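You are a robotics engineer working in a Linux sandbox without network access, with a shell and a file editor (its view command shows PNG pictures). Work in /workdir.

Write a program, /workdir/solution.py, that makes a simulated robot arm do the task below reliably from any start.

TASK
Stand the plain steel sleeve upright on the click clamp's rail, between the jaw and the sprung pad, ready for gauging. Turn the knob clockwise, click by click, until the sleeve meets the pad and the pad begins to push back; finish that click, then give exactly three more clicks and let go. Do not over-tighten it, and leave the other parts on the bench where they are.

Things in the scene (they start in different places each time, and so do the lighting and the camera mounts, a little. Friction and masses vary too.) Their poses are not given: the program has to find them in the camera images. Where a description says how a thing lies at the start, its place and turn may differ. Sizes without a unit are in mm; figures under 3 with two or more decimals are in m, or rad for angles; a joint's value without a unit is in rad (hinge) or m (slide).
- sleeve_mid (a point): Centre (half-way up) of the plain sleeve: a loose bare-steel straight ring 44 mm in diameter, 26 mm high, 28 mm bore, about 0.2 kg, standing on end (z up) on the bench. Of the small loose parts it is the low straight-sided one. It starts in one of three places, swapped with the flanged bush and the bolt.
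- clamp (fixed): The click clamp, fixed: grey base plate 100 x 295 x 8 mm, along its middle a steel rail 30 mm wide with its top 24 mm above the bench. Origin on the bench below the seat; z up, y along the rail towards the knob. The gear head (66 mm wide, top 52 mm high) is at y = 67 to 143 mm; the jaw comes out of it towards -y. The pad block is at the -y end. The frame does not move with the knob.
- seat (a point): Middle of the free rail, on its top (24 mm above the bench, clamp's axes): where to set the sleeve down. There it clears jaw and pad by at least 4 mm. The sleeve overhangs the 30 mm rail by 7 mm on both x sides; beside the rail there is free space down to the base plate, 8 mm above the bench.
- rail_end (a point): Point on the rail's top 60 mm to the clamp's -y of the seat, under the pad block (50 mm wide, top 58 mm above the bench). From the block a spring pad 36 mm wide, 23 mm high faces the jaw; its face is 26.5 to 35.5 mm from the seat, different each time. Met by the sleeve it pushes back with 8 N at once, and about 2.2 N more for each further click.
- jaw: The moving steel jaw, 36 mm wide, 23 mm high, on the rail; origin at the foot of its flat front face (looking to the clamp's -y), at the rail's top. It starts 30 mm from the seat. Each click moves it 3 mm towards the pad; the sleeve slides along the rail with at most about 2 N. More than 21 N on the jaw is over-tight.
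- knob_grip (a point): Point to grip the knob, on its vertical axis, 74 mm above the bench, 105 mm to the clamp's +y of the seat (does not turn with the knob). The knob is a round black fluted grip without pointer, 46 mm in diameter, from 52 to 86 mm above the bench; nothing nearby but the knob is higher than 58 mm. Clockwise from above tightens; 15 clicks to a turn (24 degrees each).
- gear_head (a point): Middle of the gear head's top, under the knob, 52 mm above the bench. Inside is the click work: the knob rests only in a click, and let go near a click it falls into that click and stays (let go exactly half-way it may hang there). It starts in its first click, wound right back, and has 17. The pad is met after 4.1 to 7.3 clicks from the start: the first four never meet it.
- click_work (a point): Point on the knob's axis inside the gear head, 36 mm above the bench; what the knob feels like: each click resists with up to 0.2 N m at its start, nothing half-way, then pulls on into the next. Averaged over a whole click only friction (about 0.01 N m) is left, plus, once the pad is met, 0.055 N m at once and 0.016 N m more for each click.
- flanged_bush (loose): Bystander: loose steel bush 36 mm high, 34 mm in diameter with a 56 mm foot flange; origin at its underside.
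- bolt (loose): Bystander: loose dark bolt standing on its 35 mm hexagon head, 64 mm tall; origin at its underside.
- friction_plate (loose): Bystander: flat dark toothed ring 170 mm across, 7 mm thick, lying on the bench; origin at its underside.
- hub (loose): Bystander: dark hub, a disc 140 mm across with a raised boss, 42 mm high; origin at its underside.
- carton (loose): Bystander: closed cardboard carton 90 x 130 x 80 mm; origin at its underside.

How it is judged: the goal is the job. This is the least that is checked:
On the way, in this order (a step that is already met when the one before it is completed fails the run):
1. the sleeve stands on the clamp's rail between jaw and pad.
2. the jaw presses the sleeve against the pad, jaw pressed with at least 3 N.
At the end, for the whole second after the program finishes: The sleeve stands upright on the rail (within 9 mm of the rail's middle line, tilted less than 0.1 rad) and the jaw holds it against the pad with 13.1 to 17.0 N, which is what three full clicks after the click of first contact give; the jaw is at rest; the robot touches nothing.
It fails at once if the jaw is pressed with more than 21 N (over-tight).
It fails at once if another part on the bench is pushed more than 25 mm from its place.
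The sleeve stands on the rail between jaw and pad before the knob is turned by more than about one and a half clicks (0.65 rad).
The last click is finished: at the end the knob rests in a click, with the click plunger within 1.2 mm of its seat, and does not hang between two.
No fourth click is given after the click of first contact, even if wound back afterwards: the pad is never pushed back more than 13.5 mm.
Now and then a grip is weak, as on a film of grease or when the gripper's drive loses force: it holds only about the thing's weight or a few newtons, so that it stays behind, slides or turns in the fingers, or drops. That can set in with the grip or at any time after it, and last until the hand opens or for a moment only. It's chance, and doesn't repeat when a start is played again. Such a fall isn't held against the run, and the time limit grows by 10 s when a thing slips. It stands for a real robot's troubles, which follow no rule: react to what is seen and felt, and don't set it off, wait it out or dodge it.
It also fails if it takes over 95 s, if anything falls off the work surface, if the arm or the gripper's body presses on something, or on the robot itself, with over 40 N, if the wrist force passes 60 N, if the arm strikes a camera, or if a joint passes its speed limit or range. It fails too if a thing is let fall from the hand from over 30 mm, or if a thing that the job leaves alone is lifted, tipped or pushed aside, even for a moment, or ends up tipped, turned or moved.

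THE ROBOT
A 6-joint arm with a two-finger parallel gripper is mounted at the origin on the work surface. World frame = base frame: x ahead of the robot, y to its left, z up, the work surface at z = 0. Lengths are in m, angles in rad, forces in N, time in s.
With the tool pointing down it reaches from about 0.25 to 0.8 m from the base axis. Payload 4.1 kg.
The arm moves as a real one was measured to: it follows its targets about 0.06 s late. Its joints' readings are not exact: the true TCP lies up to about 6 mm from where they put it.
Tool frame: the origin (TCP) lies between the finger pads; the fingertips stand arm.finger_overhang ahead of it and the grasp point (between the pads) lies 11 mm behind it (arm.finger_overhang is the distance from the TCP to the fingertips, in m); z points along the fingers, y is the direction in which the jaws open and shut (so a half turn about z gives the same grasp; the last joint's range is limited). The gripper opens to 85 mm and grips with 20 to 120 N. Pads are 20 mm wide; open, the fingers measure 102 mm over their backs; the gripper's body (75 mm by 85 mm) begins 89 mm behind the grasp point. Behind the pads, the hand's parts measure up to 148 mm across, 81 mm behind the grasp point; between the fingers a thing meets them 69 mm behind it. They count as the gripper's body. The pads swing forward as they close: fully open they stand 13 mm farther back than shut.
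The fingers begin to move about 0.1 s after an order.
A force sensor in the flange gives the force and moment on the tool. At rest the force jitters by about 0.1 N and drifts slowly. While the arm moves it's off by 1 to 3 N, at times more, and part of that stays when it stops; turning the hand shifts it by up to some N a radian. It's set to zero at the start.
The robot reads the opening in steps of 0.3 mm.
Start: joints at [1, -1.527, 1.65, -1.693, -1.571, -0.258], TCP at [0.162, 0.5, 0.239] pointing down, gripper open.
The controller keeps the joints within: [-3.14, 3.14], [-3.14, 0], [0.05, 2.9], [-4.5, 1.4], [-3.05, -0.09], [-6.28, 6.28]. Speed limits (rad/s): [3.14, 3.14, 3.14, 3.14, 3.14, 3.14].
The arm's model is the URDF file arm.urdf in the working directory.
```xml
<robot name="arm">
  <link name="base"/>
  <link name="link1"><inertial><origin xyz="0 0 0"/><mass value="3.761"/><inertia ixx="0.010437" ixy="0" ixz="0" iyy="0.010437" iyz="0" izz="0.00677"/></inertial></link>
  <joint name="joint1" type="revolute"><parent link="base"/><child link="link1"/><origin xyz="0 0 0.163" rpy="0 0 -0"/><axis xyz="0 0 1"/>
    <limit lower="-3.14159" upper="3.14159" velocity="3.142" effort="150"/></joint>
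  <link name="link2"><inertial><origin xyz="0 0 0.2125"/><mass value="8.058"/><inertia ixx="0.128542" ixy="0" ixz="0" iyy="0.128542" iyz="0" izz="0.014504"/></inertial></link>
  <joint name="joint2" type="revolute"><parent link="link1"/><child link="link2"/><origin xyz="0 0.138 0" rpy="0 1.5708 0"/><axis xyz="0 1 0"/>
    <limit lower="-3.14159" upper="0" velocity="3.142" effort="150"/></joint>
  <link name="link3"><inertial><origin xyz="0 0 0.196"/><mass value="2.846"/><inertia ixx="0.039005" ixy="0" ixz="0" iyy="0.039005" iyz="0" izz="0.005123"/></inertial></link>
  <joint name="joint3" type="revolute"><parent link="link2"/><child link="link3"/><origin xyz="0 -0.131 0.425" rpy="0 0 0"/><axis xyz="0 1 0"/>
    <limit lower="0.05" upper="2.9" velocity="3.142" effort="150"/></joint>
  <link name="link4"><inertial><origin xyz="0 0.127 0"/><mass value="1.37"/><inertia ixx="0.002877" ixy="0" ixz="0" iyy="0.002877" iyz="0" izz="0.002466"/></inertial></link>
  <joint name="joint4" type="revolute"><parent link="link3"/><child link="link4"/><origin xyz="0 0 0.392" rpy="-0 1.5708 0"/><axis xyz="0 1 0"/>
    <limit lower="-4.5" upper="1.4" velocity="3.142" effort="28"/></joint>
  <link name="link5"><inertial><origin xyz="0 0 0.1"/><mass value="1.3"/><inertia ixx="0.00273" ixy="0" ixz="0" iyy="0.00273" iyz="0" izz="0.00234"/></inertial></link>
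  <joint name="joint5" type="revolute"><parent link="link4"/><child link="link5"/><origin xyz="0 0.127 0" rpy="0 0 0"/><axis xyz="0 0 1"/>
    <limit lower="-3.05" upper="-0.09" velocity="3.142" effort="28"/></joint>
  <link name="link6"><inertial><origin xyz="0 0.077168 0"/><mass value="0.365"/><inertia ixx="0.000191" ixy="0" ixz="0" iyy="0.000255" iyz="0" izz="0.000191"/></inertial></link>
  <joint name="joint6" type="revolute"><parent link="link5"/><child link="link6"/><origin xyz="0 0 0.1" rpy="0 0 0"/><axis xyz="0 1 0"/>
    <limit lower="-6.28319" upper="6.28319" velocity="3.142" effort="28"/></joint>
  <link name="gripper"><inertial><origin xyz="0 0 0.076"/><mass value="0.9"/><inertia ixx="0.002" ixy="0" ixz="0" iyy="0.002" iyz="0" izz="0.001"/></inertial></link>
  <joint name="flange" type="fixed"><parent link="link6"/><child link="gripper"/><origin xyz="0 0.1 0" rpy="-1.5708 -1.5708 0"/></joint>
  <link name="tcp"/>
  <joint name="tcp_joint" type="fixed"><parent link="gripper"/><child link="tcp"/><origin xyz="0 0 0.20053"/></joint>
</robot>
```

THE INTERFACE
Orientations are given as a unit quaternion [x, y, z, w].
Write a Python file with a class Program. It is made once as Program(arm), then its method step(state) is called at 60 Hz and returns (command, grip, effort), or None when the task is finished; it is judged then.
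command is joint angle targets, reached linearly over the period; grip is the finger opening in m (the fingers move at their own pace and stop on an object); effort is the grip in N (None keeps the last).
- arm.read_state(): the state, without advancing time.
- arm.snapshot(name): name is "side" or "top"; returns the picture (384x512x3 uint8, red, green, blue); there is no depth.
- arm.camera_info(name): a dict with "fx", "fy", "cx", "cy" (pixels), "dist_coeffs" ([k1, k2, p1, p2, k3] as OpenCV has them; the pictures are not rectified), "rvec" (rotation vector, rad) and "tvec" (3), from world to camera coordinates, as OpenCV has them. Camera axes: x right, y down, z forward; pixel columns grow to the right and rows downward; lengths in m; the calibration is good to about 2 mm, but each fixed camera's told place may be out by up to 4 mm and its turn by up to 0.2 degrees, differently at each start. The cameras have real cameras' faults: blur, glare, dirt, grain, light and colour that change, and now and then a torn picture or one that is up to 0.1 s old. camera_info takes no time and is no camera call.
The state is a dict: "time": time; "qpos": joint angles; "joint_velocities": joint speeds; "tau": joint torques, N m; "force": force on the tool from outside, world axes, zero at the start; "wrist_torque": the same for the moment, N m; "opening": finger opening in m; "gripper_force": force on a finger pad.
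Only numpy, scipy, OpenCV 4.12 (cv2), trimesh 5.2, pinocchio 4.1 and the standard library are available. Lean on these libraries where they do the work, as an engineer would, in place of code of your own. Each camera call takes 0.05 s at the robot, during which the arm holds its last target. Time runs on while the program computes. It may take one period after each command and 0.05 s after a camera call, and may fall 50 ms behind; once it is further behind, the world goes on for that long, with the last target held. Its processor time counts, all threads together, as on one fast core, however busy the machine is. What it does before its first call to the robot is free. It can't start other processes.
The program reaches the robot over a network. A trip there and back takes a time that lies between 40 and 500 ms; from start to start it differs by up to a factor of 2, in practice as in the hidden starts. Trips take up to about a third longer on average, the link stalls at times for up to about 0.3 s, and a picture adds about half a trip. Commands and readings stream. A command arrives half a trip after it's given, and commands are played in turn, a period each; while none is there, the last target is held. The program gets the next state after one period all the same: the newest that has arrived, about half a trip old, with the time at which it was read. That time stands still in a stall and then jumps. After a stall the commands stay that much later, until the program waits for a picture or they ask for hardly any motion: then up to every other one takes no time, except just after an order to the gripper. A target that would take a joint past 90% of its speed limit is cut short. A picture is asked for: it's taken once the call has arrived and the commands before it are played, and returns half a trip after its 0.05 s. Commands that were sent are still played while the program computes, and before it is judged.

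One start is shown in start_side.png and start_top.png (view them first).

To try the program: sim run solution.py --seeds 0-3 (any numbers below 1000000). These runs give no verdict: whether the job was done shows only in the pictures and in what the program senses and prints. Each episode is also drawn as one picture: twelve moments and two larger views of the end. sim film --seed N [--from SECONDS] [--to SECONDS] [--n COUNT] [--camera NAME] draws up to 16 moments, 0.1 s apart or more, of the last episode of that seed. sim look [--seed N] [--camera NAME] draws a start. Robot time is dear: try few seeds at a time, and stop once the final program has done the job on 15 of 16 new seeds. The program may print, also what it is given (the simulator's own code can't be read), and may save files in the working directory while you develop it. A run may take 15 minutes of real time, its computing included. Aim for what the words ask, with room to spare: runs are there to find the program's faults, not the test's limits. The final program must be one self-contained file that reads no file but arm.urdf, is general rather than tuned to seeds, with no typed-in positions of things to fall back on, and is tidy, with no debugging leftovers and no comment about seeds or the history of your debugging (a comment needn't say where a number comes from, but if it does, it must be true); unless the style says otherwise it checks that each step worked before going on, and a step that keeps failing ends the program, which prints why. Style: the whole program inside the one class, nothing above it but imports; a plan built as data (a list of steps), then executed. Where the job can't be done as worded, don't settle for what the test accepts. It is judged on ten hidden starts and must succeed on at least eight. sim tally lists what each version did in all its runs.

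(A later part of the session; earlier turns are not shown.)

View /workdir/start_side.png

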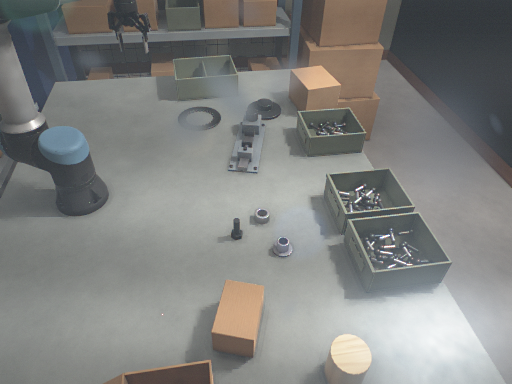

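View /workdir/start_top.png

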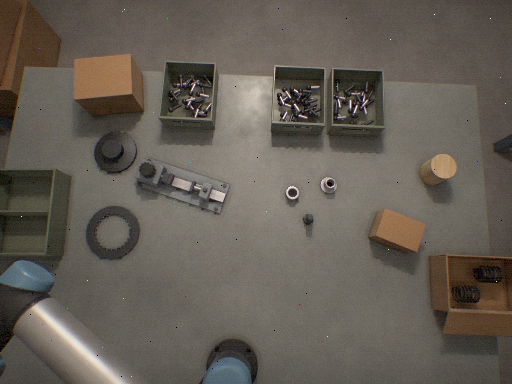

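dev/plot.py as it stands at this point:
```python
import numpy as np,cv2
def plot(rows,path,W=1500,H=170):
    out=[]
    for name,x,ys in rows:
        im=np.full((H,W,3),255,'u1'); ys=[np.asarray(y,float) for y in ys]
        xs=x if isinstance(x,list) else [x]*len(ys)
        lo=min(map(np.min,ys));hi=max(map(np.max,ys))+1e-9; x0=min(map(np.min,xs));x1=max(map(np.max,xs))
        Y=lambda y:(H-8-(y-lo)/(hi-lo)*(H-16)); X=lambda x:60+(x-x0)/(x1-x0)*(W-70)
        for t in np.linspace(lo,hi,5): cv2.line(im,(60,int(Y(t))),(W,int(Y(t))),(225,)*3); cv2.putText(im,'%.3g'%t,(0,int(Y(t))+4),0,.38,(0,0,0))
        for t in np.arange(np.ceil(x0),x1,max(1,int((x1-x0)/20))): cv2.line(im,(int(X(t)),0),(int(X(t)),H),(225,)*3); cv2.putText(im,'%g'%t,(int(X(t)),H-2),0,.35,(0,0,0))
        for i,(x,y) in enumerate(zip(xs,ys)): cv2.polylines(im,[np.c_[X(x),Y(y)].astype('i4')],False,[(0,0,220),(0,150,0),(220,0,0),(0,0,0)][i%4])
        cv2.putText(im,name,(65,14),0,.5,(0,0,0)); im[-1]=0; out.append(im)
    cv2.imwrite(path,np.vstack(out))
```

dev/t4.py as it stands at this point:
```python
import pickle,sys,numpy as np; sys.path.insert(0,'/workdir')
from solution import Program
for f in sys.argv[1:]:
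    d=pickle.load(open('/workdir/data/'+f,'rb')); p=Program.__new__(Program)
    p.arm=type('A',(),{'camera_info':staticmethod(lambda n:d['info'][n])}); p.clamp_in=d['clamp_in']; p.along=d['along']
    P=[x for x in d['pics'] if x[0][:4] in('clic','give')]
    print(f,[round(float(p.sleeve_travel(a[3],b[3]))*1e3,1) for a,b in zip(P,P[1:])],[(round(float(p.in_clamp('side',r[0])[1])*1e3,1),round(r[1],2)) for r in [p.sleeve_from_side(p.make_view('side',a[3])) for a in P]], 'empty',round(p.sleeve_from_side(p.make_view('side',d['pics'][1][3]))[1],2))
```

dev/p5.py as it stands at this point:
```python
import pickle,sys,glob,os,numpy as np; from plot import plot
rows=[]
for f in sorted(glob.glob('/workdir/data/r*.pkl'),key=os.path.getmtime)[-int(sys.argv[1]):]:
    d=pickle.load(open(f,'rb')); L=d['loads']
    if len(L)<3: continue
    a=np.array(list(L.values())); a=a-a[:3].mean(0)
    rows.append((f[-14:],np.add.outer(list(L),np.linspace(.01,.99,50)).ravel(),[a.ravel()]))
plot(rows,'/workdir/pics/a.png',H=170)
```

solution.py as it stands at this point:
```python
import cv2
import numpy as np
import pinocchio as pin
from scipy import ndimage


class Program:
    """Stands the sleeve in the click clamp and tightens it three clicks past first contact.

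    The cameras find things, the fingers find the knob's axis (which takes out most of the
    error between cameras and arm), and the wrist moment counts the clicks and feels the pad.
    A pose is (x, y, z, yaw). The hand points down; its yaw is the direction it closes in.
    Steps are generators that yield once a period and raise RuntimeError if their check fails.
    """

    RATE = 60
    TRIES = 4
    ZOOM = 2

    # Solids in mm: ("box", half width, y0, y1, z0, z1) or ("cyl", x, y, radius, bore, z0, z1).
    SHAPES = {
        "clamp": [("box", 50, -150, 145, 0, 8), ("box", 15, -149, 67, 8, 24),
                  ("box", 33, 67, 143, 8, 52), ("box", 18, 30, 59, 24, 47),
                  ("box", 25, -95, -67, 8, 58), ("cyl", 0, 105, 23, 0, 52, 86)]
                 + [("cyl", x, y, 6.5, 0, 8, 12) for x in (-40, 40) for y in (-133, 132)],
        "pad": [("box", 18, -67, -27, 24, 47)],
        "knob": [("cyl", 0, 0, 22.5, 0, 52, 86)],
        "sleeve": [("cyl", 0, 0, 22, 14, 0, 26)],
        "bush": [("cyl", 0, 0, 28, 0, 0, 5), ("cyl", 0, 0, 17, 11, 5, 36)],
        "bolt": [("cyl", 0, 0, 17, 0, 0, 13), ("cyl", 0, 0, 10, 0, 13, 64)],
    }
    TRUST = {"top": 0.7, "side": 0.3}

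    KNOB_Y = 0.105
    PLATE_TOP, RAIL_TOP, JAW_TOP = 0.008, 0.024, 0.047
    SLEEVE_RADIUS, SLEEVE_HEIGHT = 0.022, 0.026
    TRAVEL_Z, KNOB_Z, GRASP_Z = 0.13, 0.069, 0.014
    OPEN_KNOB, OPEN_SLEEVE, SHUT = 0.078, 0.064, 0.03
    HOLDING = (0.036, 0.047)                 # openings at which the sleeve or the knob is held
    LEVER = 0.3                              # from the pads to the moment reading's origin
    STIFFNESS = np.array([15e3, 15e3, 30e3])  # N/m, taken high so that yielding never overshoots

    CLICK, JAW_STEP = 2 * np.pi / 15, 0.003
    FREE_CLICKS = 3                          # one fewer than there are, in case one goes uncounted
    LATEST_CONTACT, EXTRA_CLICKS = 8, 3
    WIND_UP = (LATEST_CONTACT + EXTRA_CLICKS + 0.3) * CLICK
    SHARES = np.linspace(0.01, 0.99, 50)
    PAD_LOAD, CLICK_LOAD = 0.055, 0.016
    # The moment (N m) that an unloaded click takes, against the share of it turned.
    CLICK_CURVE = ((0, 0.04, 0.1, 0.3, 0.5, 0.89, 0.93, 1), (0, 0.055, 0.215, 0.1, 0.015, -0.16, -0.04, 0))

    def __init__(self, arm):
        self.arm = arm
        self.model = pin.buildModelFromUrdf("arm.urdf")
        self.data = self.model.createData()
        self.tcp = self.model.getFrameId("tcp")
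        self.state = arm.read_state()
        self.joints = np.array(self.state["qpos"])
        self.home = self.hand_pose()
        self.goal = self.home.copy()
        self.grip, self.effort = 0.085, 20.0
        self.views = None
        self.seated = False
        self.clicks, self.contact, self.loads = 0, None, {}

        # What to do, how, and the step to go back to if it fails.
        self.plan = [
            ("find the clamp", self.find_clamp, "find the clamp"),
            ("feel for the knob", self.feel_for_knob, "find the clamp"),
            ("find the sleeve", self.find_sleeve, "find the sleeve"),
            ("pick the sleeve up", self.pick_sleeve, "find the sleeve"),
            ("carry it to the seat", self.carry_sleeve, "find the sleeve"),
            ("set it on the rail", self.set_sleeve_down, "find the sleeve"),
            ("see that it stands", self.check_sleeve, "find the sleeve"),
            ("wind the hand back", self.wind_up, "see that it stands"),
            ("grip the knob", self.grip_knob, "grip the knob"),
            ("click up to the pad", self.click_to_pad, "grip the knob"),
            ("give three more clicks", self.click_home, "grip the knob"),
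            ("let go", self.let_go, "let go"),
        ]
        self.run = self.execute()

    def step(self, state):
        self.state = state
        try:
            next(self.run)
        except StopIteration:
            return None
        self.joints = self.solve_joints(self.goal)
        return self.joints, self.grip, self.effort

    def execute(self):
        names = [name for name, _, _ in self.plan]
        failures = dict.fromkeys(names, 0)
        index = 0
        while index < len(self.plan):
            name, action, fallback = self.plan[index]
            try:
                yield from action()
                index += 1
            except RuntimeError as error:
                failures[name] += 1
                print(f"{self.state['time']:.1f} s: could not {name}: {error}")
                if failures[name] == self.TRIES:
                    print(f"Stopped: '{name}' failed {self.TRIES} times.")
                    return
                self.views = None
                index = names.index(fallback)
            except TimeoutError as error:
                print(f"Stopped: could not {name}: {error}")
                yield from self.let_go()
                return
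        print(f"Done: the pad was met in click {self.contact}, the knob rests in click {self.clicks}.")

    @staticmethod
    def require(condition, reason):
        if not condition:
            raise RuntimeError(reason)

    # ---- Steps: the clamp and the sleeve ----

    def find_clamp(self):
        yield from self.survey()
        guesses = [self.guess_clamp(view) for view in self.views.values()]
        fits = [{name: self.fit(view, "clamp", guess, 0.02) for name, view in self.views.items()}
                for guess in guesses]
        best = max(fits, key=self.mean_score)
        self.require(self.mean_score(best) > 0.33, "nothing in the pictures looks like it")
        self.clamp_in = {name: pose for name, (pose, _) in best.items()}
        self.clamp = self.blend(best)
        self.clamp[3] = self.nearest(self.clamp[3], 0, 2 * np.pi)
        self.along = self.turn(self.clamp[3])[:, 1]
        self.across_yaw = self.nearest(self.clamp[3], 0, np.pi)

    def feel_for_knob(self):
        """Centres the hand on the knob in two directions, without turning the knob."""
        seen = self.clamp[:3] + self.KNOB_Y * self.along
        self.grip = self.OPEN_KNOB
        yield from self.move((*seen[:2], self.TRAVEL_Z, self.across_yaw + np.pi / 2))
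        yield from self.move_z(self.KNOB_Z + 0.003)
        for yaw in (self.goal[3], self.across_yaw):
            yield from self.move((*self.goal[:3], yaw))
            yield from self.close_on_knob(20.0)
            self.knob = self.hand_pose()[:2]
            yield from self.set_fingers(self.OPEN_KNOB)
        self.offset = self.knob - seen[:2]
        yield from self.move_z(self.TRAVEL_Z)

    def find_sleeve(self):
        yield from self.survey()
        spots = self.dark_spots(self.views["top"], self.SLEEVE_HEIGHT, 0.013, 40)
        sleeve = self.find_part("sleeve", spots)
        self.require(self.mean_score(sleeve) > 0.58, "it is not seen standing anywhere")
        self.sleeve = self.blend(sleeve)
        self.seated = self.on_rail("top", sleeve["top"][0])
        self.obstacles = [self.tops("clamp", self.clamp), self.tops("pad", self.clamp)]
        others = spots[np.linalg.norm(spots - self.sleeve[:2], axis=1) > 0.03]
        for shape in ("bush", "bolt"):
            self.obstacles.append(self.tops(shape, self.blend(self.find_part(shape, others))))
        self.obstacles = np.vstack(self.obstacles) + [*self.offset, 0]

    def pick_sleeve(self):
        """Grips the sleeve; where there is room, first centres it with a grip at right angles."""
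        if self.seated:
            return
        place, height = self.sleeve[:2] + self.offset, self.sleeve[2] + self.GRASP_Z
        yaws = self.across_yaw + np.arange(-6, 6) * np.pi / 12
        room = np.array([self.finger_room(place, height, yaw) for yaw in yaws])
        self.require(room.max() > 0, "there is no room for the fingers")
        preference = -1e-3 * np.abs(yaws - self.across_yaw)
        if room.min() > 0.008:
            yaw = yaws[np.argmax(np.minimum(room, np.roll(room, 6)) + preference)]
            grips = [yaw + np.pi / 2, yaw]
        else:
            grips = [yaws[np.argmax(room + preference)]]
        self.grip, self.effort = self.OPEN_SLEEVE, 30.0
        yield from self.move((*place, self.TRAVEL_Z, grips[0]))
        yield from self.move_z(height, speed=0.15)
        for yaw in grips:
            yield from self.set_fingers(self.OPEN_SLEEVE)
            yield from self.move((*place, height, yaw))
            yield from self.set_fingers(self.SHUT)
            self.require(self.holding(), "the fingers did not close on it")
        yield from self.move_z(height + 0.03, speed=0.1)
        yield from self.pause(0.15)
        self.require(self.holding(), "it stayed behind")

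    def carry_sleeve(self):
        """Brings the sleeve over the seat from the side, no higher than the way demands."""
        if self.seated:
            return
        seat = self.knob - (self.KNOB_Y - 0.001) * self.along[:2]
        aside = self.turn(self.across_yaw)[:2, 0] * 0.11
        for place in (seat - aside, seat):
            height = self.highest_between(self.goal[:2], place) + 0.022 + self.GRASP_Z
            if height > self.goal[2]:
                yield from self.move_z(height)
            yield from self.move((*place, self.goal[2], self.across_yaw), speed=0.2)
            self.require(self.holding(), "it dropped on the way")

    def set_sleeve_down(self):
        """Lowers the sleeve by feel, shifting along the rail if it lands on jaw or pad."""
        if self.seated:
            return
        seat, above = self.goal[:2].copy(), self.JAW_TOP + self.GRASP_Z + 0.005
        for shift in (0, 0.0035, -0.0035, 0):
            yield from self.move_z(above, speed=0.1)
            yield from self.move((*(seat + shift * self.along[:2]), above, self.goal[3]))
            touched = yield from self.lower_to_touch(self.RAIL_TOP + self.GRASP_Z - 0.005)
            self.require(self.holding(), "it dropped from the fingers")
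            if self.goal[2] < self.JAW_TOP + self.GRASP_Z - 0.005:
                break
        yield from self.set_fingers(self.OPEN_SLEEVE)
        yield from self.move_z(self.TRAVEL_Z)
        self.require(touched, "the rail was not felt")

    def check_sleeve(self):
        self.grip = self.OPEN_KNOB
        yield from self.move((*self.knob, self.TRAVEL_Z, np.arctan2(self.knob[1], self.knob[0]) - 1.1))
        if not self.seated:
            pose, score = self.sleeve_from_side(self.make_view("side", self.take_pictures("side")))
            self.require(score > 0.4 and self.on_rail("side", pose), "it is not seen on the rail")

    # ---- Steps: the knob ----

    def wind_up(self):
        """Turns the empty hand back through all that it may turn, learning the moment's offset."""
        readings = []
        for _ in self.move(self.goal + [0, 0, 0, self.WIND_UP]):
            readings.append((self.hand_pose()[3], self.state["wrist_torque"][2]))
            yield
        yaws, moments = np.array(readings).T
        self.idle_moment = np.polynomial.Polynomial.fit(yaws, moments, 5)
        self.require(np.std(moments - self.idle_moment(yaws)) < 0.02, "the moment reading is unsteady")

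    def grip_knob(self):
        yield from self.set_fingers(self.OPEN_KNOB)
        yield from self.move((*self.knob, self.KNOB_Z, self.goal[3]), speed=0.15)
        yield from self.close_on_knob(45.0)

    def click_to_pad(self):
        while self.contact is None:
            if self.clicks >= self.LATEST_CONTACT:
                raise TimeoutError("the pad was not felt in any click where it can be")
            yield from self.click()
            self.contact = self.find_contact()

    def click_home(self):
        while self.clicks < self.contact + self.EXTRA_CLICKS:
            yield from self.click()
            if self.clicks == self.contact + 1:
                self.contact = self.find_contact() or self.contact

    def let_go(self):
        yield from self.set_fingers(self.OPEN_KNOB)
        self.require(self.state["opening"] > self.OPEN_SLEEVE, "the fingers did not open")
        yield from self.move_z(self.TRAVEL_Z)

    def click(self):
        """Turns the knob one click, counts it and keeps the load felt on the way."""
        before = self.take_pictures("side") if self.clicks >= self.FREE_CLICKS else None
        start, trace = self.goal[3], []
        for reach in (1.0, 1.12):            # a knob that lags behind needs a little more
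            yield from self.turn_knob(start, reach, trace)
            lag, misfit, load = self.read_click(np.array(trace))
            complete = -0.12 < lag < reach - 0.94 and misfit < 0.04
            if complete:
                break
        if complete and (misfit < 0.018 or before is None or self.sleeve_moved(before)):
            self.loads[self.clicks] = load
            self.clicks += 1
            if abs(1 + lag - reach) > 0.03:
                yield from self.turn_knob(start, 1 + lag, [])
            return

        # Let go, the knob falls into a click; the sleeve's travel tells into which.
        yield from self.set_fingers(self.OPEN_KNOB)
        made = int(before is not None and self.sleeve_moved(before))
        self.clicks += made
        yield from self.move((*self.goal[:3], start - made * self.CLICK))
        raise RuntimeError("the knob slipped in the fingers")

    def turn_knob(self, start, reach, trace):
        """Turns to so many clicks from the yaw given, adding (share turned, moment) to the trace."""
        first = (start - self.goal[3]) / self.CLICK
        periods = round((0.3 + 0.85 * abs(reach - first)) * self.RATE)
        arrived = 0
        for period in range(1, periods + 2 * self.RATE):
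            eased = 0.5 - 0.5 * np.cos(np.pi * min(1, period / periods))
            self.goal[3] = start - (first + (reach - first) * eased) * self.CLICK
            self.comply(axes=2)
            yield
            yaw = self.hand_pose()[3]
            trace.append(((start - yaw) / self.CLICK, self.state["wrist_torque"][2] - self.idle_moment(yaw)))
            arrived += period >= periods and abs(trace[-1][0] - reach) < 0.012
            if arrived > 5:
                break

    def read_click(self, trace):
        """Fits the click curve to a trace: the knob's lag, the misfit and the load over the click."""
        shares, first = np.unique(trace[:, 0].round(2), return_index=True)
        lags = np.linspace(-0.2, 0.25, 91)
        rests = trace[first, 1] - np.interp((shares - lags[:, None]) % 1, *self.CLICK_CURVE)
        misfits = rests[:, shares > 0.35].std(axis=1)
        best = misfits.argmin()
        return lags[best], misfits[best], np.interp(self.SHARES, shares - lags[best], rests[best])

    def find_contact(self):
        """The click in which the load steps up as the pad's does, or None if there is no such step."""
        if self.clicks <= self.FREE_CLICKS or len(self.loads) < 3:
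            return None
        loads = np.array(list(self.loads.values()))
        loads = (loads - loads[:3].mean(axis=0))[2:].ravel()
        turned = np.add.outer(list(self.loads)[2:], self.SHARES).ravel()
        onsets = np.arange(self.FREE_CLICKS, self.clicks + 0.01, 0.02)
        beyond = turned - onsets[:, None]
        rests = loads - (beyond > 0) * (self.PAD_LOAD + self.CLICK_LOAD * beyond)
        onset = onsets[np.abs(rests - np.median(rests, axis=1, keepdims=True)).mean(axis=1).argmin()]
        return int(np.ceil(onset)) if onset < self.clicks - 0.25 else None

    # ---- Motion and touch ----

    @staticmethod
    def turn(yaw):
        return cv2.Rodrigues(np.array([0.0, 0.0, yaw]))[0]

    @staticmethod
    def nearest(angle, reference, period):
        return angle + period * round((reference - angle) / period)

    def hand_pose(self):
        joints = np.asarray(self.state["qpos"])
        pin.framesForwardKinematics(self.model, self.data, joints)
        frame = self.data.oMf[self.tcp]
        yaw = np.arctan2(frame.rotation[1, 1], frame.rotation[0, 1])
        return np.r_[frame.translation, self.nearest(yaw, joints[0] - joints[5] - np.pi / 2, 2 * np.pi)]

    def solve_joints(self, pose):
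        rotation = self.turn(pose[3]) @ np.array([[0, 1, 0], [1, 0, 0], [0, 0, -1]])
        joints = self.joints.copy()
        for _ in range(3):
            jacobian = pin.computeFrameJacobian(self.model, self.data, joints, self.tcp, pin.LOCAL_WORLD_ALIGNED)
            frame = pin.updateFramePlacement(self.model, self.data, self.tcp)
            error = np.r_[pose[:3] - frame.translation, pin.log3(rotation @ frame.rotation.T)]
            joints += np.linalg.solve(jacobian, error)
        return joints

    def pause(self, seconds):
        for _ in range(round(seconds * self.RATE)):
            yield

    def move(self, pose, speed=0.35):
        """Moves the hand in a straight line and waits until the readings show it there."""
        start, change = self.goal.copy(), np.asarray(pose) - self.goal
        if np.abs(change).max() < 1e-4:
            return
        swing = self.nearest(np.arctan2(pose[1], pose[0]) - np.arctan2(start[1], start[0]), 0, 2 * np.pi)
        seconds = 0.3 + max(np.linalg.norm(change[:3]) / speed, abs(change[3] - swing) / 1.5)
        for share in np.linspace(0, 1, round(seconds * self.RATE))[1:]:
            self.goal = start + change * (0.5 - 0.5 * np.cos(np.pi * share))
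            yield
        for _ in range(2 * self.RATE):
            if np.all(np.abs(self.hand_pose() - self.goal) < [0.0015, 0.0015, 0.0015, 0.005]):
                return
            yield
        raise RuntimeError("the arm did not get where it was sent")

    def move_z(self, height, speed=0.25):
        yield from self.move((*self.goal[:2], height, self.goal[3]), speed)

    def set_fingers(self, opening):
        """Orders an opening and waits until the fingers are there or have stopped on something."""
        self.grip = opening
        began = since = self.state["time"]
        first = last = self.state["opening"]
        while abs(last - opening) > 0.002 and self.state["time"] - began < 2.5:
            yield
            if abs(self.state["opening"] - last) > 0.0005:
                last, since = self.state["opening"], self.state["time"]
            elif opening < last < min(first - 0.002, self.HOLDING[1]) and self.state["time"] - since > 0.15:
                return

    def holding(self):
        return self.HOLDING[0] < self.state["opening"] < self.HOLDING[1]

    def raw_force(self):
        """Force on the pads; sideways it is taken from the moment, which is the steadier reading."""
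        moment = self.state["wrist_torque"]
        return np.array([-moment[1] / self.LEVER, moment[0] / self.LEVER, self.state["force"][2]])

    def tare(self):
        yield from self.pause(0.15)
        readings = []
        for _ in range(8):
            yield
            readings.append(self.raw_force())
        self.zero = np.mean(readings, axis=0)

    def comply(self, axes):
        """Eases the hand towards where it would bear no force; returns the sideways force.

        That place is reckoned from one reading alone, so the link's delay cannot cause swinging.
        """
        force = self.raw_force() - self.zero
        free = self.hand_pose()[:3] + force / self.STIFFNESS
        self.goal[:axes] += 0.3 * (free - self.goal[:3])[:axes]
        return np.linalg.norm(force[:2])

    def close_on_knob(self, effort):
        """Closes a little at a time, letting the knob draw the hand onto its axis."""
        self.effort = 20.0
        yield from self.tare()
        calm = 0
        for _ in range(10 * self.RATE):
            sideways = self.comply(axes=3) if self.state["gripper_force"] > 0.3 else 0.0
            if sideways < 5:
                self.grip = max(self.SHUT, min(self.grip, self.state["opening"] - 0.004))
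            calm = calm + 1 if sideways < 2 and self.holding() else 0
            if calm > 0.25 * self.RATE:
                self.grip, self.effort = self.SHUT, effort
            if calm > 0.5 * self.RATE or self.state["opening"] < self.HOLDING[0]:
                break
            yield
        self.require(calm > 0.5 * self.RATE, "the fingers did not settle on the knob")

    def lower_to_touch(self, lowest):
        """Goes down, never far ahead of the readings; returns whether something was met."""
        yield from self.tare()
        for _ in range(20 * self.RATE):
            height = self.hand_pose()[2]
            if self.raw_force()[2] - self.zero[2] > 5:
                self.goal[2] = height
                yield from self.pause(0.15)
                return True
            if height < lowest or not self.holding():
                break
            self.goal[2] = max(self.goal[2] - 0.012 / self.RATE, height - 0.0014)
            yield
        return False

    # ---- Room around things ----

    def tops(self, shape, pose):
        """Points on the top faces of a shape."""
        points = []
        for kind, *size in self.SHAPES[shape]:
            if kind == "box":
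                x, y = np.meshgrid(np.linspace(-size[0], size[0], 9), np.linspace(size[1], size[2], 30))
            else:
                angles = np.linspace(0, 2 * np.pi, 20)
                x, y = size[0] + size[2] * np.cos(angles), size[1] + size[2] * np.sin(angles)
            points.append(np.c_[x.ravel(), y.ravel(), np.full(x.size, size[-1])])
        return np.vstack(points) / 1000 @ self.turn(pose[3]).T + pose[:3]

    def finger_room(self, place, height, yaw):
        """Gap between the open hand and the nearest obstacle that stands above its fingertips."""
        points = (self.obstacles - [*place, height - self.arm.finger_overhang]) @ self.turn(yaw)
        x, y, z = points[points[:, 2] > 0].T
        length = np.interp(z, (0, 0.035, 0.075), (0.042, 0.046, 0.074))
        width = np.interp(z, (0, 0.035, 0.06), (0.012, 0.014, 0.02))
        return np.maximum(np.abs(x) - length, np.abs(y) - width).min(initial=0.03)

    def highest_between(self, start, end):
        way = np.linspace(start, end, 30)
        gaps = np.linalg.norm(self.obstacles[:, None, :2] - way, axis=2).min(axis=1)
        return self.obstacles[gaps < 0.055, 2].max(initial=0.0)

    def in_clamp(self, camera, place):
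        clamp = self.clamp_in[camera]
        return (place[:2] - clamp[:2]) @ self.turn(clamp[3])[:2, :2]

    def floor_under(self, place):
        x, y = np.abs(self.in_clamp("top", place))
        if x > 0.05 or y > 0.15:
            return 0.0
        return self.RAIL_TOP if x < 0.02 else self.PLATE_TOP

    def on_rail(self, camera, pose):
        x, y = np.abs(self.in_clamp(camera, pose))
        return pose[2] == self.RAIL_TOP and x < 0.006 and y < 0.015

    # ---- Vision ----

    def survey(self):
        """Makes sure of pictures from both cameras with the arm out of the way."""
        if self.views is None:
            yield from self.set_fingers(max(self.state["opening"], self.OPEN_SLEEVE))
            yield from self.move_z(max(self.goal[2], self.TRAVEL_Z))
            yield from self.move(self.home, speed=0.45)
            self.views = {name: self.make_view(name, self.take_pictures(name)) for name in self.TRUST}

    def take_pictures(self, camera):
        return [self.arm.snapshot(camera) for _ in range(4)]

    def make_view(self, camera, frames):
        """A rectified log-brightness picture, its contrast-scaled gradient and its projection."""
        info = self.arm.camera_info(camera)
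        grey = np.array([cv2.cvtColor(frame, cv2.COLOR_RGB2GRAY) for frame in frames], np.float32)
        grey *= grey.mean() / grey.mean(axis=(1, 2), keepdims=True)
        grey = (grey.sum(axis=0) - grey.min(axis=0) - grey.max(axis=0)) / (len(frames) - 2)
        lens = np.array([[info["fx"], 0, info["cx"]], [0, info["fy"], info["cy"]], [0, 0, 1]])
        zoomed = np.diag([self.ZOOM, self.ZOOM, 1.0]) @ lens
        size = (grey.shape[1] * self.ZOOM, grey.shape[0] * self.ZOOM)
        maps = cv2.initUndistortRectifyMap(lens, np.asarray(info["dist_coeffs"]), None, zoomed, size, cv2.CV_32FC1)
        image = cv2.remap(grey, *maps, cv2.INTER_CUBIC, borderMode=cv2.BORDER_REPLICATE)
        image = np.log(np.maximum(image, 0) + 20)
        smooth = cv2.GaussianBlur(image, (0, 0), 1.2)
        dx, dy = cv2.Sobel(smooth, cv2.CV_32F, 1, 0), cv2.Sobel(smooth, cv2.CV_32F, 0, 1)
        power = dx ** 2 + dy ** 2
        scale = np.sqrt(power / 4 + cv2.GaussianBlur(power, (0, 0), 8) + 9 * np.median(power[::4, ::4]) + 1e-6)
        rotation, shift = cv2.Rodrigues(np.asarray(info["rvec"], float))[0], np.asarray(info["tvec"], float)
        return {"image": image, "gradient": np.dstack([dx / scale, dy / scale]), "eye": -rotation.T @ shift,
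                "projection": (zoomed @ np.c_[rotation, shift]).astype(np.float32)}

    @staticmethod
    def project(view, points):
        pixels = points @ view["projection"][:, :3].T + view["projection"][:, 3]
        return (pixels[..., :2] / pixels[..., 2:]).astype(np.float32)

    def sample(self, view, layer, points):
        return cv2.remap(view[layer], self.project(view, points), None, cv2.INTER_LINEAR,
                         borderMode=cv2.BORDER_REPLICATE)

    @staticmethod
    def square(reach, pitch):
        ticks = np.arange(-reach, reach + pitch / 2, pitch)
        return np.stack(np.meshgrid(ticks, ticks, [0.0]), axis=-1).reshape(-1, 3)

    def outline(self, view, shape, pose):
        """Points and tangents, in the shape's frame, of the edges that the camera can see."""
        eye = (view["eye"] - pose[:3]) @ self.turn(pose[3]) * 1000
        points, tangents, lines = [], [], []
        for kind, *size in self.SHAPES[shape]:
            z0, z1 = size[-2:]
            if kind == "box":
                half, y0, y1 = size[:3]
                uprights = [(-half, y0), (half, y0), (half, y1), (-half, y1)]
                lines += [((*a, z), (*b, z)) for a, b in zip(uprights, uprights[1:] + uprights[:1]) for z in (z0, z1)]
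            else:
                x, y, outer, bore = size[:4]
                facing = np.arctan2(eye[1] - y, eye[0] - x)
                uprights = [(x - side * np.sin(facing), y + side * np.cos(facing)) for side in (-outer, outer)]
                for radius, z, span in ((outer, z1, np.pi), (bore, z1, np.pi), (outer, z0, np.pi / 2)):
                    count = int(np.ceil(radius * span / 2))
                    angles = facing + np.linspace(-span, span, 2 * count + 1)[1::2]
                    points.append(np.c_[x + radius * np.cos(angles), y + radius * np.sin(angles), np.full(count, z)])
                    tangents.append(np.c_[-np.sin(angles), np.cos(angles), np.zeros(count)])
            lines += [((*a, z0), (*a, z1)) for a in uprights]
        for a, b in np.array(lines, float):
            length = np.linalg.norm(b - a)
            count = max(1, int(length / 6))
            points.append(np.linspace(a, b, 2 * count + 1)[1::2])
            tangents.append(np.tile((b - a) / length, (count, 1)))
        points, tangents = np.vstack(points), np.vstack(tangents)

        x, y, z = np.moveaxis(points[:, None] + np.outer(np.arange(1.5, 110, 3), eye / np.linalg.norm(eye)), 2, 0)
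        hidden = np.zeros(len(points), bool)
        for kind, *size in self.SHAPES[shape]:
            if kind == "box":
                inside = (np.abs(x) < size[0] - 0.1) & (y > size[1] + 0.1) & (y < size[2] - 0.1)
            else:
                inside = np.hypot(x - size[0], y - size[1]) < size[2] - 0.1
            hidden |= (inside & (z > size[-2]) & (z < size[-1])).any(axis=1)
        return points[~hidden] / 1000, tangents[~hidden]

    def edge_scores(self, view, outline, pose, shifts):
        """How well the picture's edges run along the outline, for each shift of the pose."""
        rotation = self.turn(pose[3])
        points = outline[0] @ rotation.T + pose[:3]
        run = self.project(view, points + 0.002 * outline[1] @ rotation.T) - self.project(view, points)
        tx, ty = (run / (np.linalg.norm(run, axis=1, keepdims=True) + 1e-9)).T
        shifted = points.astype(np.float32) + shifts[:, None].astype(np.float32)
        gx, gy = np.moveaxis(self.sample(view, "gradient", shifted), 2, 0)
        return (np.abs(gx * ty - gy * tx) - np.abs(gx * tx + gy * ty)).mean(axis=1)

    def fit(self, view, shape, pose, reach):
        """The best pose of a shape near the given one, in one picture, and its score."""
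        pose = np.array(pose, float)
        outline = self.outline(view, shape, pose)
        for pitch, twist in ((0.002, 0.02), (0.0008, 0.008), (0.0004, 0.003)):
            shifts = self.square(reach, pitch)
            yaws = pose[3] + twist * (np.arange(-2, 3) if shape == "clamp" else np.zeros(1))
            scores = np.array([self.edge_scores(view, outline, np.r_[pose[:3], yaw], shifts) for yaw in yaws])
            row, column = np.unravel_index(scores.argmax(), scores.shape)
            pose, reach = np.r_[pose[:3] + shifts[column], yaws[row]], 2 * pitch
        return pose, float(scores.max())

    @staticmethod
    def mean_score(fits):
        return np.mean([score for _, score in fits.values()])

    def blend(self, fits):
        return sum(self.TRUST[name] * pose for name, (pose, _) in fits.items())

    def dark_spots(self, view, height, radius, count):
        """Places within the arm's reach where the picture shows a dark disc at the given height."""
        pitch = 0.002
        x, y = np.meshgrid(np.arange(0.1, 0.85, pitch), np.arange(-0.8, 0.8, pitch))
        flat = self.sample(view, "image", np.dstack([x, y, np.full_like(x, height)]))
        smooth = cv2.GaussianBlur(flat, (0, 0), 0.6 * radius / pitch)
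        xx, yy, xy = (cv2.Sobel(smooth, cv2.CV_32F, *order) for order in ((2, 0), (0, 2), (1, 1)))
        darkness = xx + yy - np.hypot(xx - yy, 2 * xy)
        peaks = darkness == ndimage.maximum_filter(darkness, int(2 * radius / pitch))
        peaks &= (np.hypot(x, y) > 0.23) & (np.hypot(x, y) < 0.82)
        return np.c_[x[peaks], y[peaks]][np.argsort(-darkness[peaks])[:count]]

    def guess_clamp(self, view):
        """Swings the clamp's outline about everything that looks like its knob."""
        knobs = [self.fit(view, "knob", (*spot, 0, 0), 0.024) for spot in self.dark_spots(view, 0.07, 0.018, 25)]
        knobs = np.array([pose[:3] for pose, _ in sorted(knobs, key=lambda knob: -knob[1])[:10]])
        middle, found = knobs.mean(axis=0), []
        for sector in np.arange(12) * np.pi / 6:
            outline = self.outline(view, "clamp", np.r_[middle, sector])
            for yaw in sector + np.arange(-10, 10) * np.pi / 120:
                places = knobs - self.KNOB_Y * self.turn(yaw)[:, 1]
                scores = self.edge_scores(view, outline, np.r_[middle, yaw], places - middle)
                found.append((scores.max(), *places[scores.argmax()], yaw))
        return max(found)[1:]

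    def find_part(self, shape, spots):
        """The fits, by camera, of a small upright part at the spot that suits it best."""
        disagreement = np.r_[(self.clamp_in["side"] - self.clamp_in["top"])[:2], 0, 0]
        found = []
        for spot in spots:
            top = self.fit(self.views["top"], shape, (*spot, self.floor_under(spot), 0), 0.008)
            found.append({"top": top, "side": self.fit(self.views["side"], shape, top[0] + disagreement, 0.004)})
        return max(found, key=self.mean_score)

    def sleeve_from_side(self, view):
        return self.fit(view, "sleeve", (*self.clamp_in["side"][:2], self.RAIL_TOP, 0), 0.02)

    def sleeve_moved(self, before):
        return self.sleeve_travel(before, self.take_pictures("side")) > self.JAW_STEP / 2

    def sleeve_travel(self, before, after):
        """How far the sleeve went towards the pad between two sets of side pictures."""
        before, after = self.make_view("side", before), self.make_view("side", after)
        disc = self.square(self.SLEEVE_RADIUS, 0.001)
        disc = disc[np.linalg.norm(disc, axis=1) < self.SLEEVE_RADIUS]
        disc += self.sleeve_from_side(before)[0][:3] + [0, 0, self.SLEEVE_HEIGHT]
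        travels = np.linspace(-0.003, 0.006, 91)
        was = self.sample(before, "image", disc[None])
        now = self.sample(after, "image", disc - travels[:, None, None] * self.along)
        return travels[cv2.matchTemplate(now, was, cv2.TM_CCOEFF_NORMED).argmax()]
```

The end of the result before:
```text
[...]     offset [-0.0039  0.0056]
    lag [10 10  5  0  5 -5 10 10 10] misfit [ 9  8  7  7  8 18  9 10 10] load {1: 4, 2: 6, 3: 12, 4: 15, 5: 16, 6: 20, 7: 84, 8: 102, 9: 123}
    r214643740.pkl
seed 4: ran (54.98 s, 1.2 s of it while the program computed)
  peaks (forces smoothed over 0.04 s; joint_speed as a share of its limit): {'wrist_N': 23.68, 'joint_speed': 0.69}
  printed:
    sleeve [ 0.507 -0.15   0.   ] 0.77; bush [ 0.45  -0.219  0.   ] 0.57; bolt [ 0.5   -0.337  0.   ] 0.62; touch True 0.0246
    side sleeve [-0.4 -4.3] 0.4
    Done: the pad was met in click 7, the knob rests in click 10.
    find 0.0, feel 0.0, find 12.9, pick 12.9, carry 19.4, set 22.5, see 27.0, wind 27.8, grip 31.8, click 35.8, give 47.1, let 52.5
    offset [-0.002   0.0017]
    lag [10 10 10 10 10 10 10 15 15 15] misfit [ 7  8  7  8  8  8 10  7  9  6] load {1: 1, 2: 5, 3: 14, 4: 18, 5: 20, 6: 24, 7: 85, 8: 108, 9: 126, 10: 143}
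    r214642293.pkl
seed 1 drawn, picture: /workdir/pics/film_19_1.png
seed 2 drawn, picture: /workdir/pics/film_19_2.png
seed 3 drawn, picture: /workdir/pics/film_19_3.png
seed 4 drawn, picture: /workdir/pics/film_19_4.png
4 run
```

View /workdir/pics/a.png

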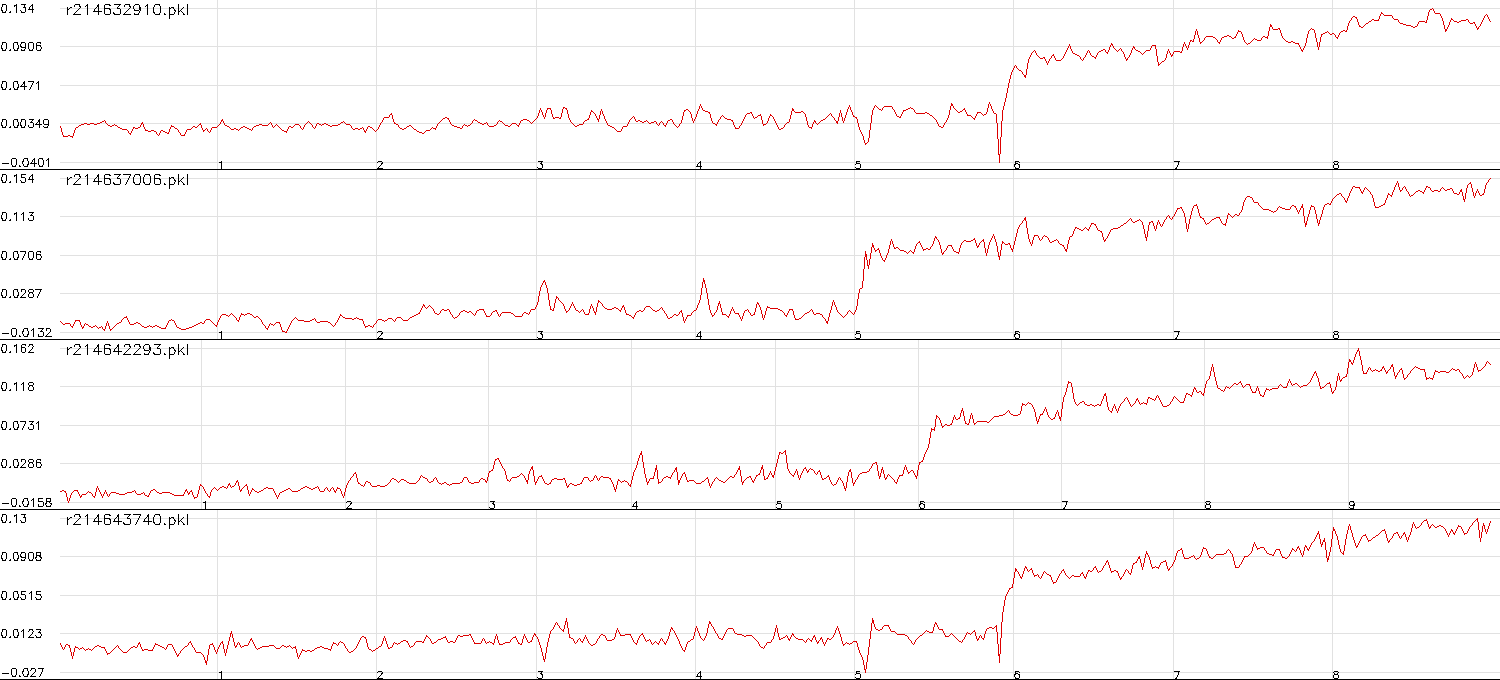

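```bash
cd /workdir; cat > dev/p6.py <<'E'
import pickle,sys,numpy as np; from plot import plot
log=pickle.load(open('/workdir/data/'+sys.argv[1],'rb'))['log']; A=np.array([l[1:] for l in log])
B=A[(A[:,0]>float(sys.argv[2]))&(A[:,0]<float(sys.argv[3]))];t=B[:,0]
plot([('z',t,B[:,[3,7]].T*1e3),('xy',t,(B[:,5:7]-B[0,5:7]).T*1e3),('yaw',t,B[:,[4,8]].T),('F',t,B[:,9:12].T),('Mxy',t,B[:,12:14].T),('Mz',t,[B[:,14]]),('open',t,B[:,[15,17]].T*1e3),('gf',t,[B[:,16]])],'/workdir/pics/a.png',H=150)
E
python3 dev/p6.py r214637006.pkl 4 29;  python3 dev/t4.py r2146*.pkl 2>/dev/null || (cd data; python3 ../dev/t4.py r2146*.pkl); sim tally
```

View /workdir/pics/a.png

```text
r214632910.pkl [3.3, 2.4, 3.2, 2.8, 2.9] [(-2.4, 0.59), (-5.7, 0.57), (-8.7, 0.56), (-11.9, 0.61), (-14.6, 0.53), (-17.5, 0.58)] empty 0.23
r214637006.pkl [1.8, 2.8, 2.9, 2.9, 3.0] [(-2.1, 0.41), (-3.9, 0.5), (-7.1, 0.55), (-9.6, 0.54), (-12.8, 0.67), (-15.4, 0.63)] empty 0.39
r214642293.pkl [2.8, 3.5, 2.5, 2.7, 2.8, 3.7] [(-5.7, 0.43), (-8.7, 0.48), (-13.0, 0.5), (-15.9, 0.6), (-18.5, 0.66), (-20.6, 0.66), (-23.9, 0.53)] empty 0.31
r214643740.pkl [2.8, 2.7, 3.1, 2.7, 3.0] [(-0.1, 0.65), (-3.3, 0.66), (-6.5, 0.69), (-9.4, 0.75), (-11.8, 0.79), (-14.2, 0.72)] empty 0.31
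version 1, dev/probe.py: 2 runs, on seeds 0-1; peak wrist force 0 N, highest fall 0 mm, largest shift of a thing to be left alone 0 mm
version 2, dev/probe.py: 10 runs, on seeds 2-11; peak wrist force 0 N, highest fall 0 mm, largest shift of a thing to be left alone 0 mm
version 3, dev/exp.py: 1 runs, on seeds 2; peak wrist force 21 N, highest fall 0 mm, largest shift of a thing to be left alone 0 mm
version 4, dev/run.py: 2 runs, on seeds 0-1; peak wrist force 24 N, highest fall 0 mm, largest shift of a thing to be left alone 0 mm
version 5, dev/run.py: 4 runs, on seeds 1-4; peak wrist force 26 N, highest fall 0 mm, largest shift of a thing to be left alone 0 mm
The program as it stands hasn't run.
```

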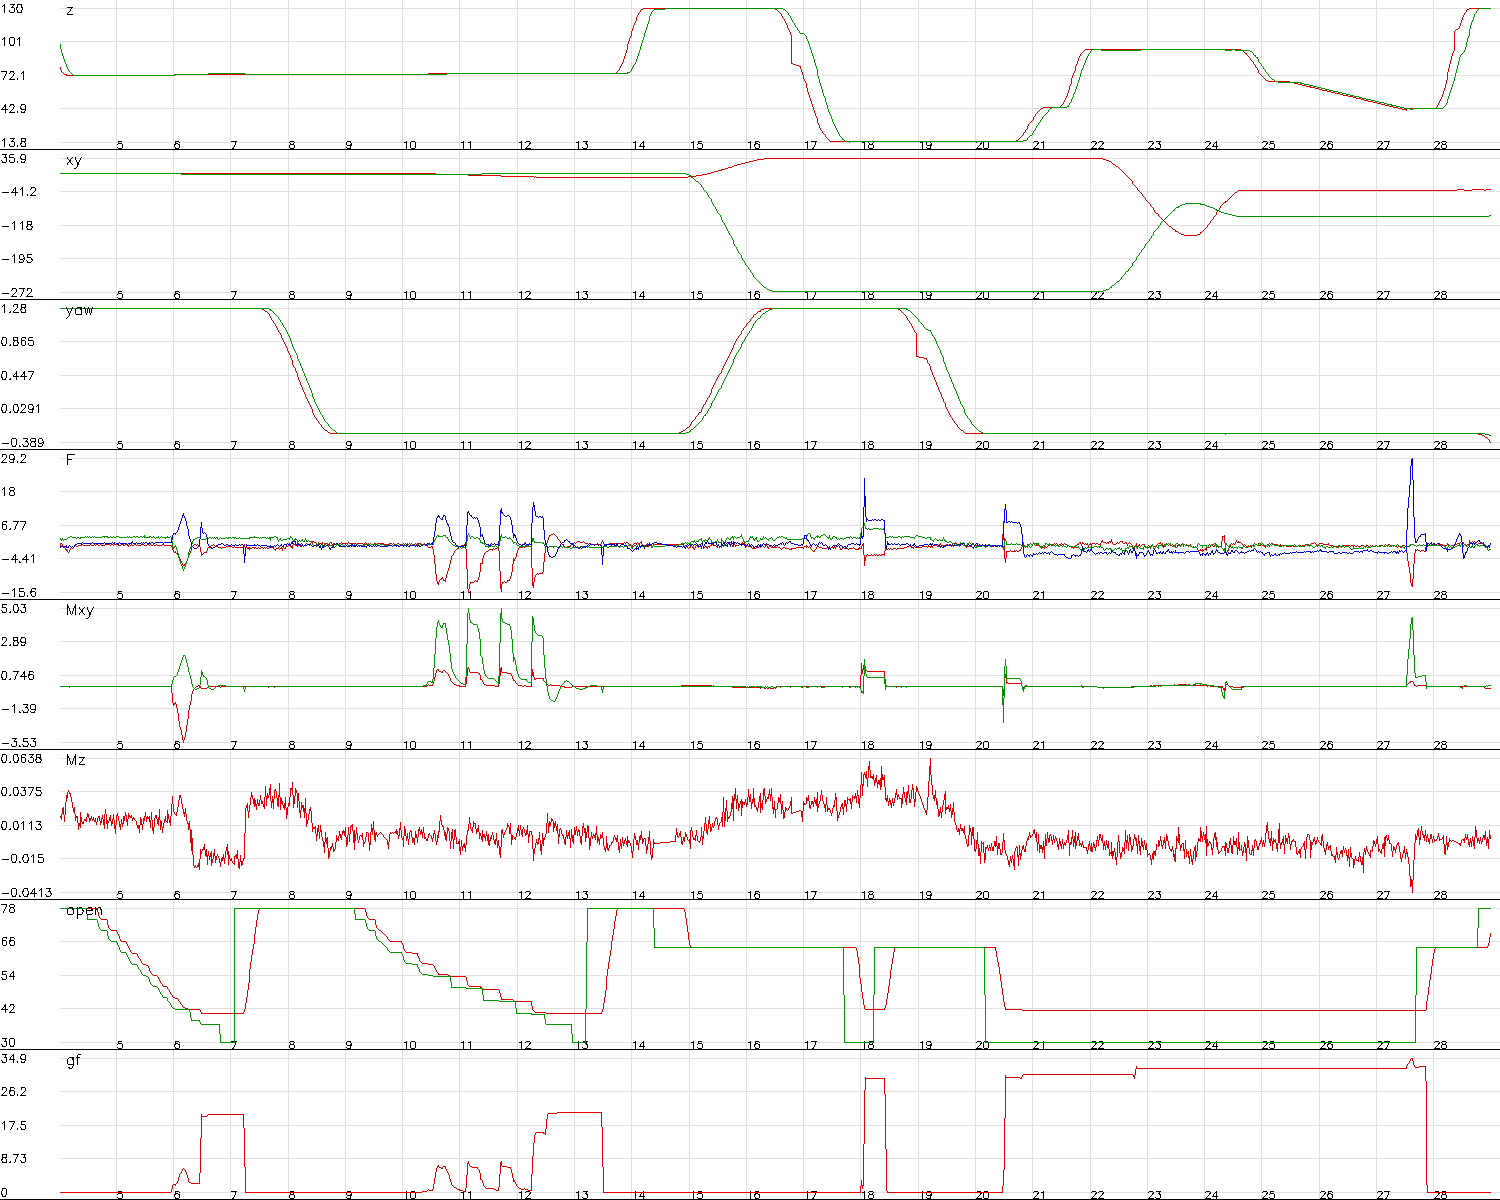

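```bash
cd /workdir; python3 - <<'E'
s=open('solution.py').read()
s=s.replace('''            self.require(score > 0.4 and self.on_rail("side", pose), "it is not seen on the rail")
''','''            empty = self.fit(self.views["side"], "sleeve", pose, 0.0)[1]
            self.require(score > max(0.35, empty + 0.15) and self.on_rail("side", pose), "it is not seen on the rail")
''')
s=s.replace('''        sleeve = self.find_part("sleeve", spots)
''','''        rail = self.clamp_in["top"][:2] + np.outer((-0.01, 0, 0.01), self.along[:2])
        sleeve = self.find_part("sleeve", np.vstack([spots, rail]))
''')
s=s.replace("height - 0.0014","height - 0.0011")
open('solution.py','w').write(s)
E
cat > dev/t5.py <<'E'
import pickle,sys,glob,numpy as np; sys.path.insert(0,'/workdir')
from solution import Program
for f in sorted(glob.glob('/workdir/data/r*.pkl')):
    d=pickle.load(open(f,'rb')); p=Program.__new__(Program)
    p.arm=type('A',(),{'camera_info':staticmethod(lambda n:d['info'][n])}); p.clamp_in=d['clamp_in']; p.along=d['along']
    for x in d['pics']:
        if x[0][:3]=='see':
            pose,sc=p.sleeve_from_side(p.make_view('side',x[3])); print(f[-13:],round(sc,2),round(p.fit(p.make_view('side',d['pics'][1][3]),'sleeve',pose,0.)[1],2))
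E
python3 dev/t5.py
cat > dev/inj.py <<'E'
Logged = Program
class Program(Logged):
    first=True; left=0; cur=None
    def __init__(s,arm):
        super().__init__(arm); s.events=list(EVENTS)
    def check_sleeve(s):
        yield from super().check_sleeve()
        if s.first and FORCE: s.first=False; raise RuntimeError('INJECTED')
    def turn_knob(s,start,reach,trace):
        for _ in super().turn_knob(start,reach,trace):
            if s.events and s.events[0][0]==(s.clicks if s.contact is None else 100+s.clicks-s.contact) and (start-s.goal[3])/s.CLICK>s.events[0][1]:
                e=s.events.pop(0); s.left=e[2]; print('inject',e,round(s.state['time'],1))
            yield
    def inject(s,r):
        if r[1]>.05: s.left=0
        if s.left>0: s.left-=1; return r[0],.0418,r[2]
        return r
E
(cat solution.py dev/wrap.py; echo "FORCE=True; EVENTS=[(1,.0,999),(101,.75,999)]"; cat dev/inj.py) > dev/runa.py; sim run dev/runa.py --seeds 4
(cat solution.py dev/wrap.py; echo "FORCE=False; EVENTS=[(3,.0,14),(4,.7,999),(102,.4,999)]"; cat dev/inj.py) > dev/runb.py; sim run dev/runb.py --seeds 0;  python3 dev/p5.py 2
```

View /workdir/pics/a.png

```text
214423982.pkl 0.6 0.21
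214431647.pkl 0.58 0.09
214632910.pkl 0.56 0.09
214637006.pkl 0.52 0.2
214642293.pkl 0.4 0.11
214643740.pkl 0.65 0.25
seed 4: ran (75.19 s, 1.6 s of it while the program computed)
  peaks (forces smoothed over 0.04 s; joint_speed as a share of its limit): {'wrist_N': 19.53, 'joint_speed': 0.69}
  printed:
    sleeve [ 0.507 -0.151  0.   ] 0.78; bush [ 0.45  -0.219  0.   ] 0.56; bolt [ 0.5   -0.337  0.   ] 0.62; touch True 0.0246
    side sleeve [-0.6 -3.5] 0.41
    28.3 s: could not see that it stands: INJECTED
    sleeve [0.517 0.067 0.024] 0.64; bush [ 0.45  -0.219  0.   ] 0.56; bolt [ 0.501 -0.337  0.   ] 0.62; inject (1, 0.0, 999) 42.8
    45.7 s: could not click up to the pad: the knob slipped in the fingers
    inject (101, 0.75, 999) 61.9
    side sleeve [ -0.2 -20.1] 0.66
    travel 0.003700000000000001
    side sleeve [ -0.1 -23.4] 0.55
    travel -0.00019999999999999966
    67.0 s: could not give three more clicks: the knob slipped in the fingers
    Done: the pad was met in click 7, the knob rests in click 10.
    find 0.0, feel 0.0, find 12.8, pick 12.8, carry 19.4, set 22.5, see 27.5, find 28.3, pick 30.3, carry 30.3, set 30.3, see 30.3, wind 33.5, grip 37.1, click 41.5, grip 45.7, click 49.0, give 58.8, grip 67.0, click 69.9, give 69.9, let 72.8
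    offset [-0.0018  0.0018]
    lag [ 10 -20  75  10   5  10   5  10   5  15  20 -25  75  85  85] misfit [ 8 60 72  7  6  7  6  7 14  8 21 61 76 11 12] load {1: 10, 2: 8, 3: 10, 4: 15, 5: 16, 6: 15, 7: 76, 8: 103, 9: 120, 10: 134}
    r214851129.pkl
seed 4 drawn, picture: /workdir/pics/film_20_4.png
1 run
seed 0: ran (74.96 s, 1.29 s of it while the program computed)
  peaks (forces smoothed over 0.04 s; joint_speed as a share of its limit): {'wrist_N': 17.08, 'joint_speed': 0.69}
  printed:
    sleeve [ 0.492 -0.311  0.   ] 0.92; bush [ 0.575 -0.191  0.   ] 0.51; bolt [ 0.48  -0.212  0.   ] 0.7; touch True 0.0247
    side sleeve [-2.9  1.1] 0.58
    inject (3, 0.0, 14) 43.5
    inject (4, 0.7, 999) 47.2
    side sleeve [-2.7 -5.6] 0.59
    travel 0.0026000000000000007
    side sleeve [-3.2 -7.9] 0.66
    travel 4.336808689942018e-19
    52.9 s: could not give three more clicks: the knob slipped in the fingers
    inject (102, 0.4, 999) 61.9
    side sleeve [ -2.7 -12.8] 0.74
    travel -9.99999999999994e-05
    64.9 s: could not give three more clicks: the knob slipped in the fingers
    Done: the pad was met in click 5, the knob rests in click 8.
    find 0.0, feel 0.0, find 13.8, pick 13.8, carry 20.7, set 24.5, see 30.8, wind 31.7, grip 35.9, click 39.6, give 48.7, grip 52.9, click 56.2, give 56.2, grip 64.9, click 69.8, give 69.8, let 72.5
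    offset [-0.0059  0.0014]
    lag [ 10  15  10 105 105 -45 -25  70  65  65  -5   0  95  90  90] misfit [ 7  8  7  7  8 35 62 75 10 10  7 44 55  8 10] load {1: 12, 2: 15, 3: 24, 4: 21, 5: 55, 6: 94, 7: 109, 8: 127}
    r214956665.pkl
seed 0 drawn, picture: /workdir/pics/film_21_0.png
1 run
```

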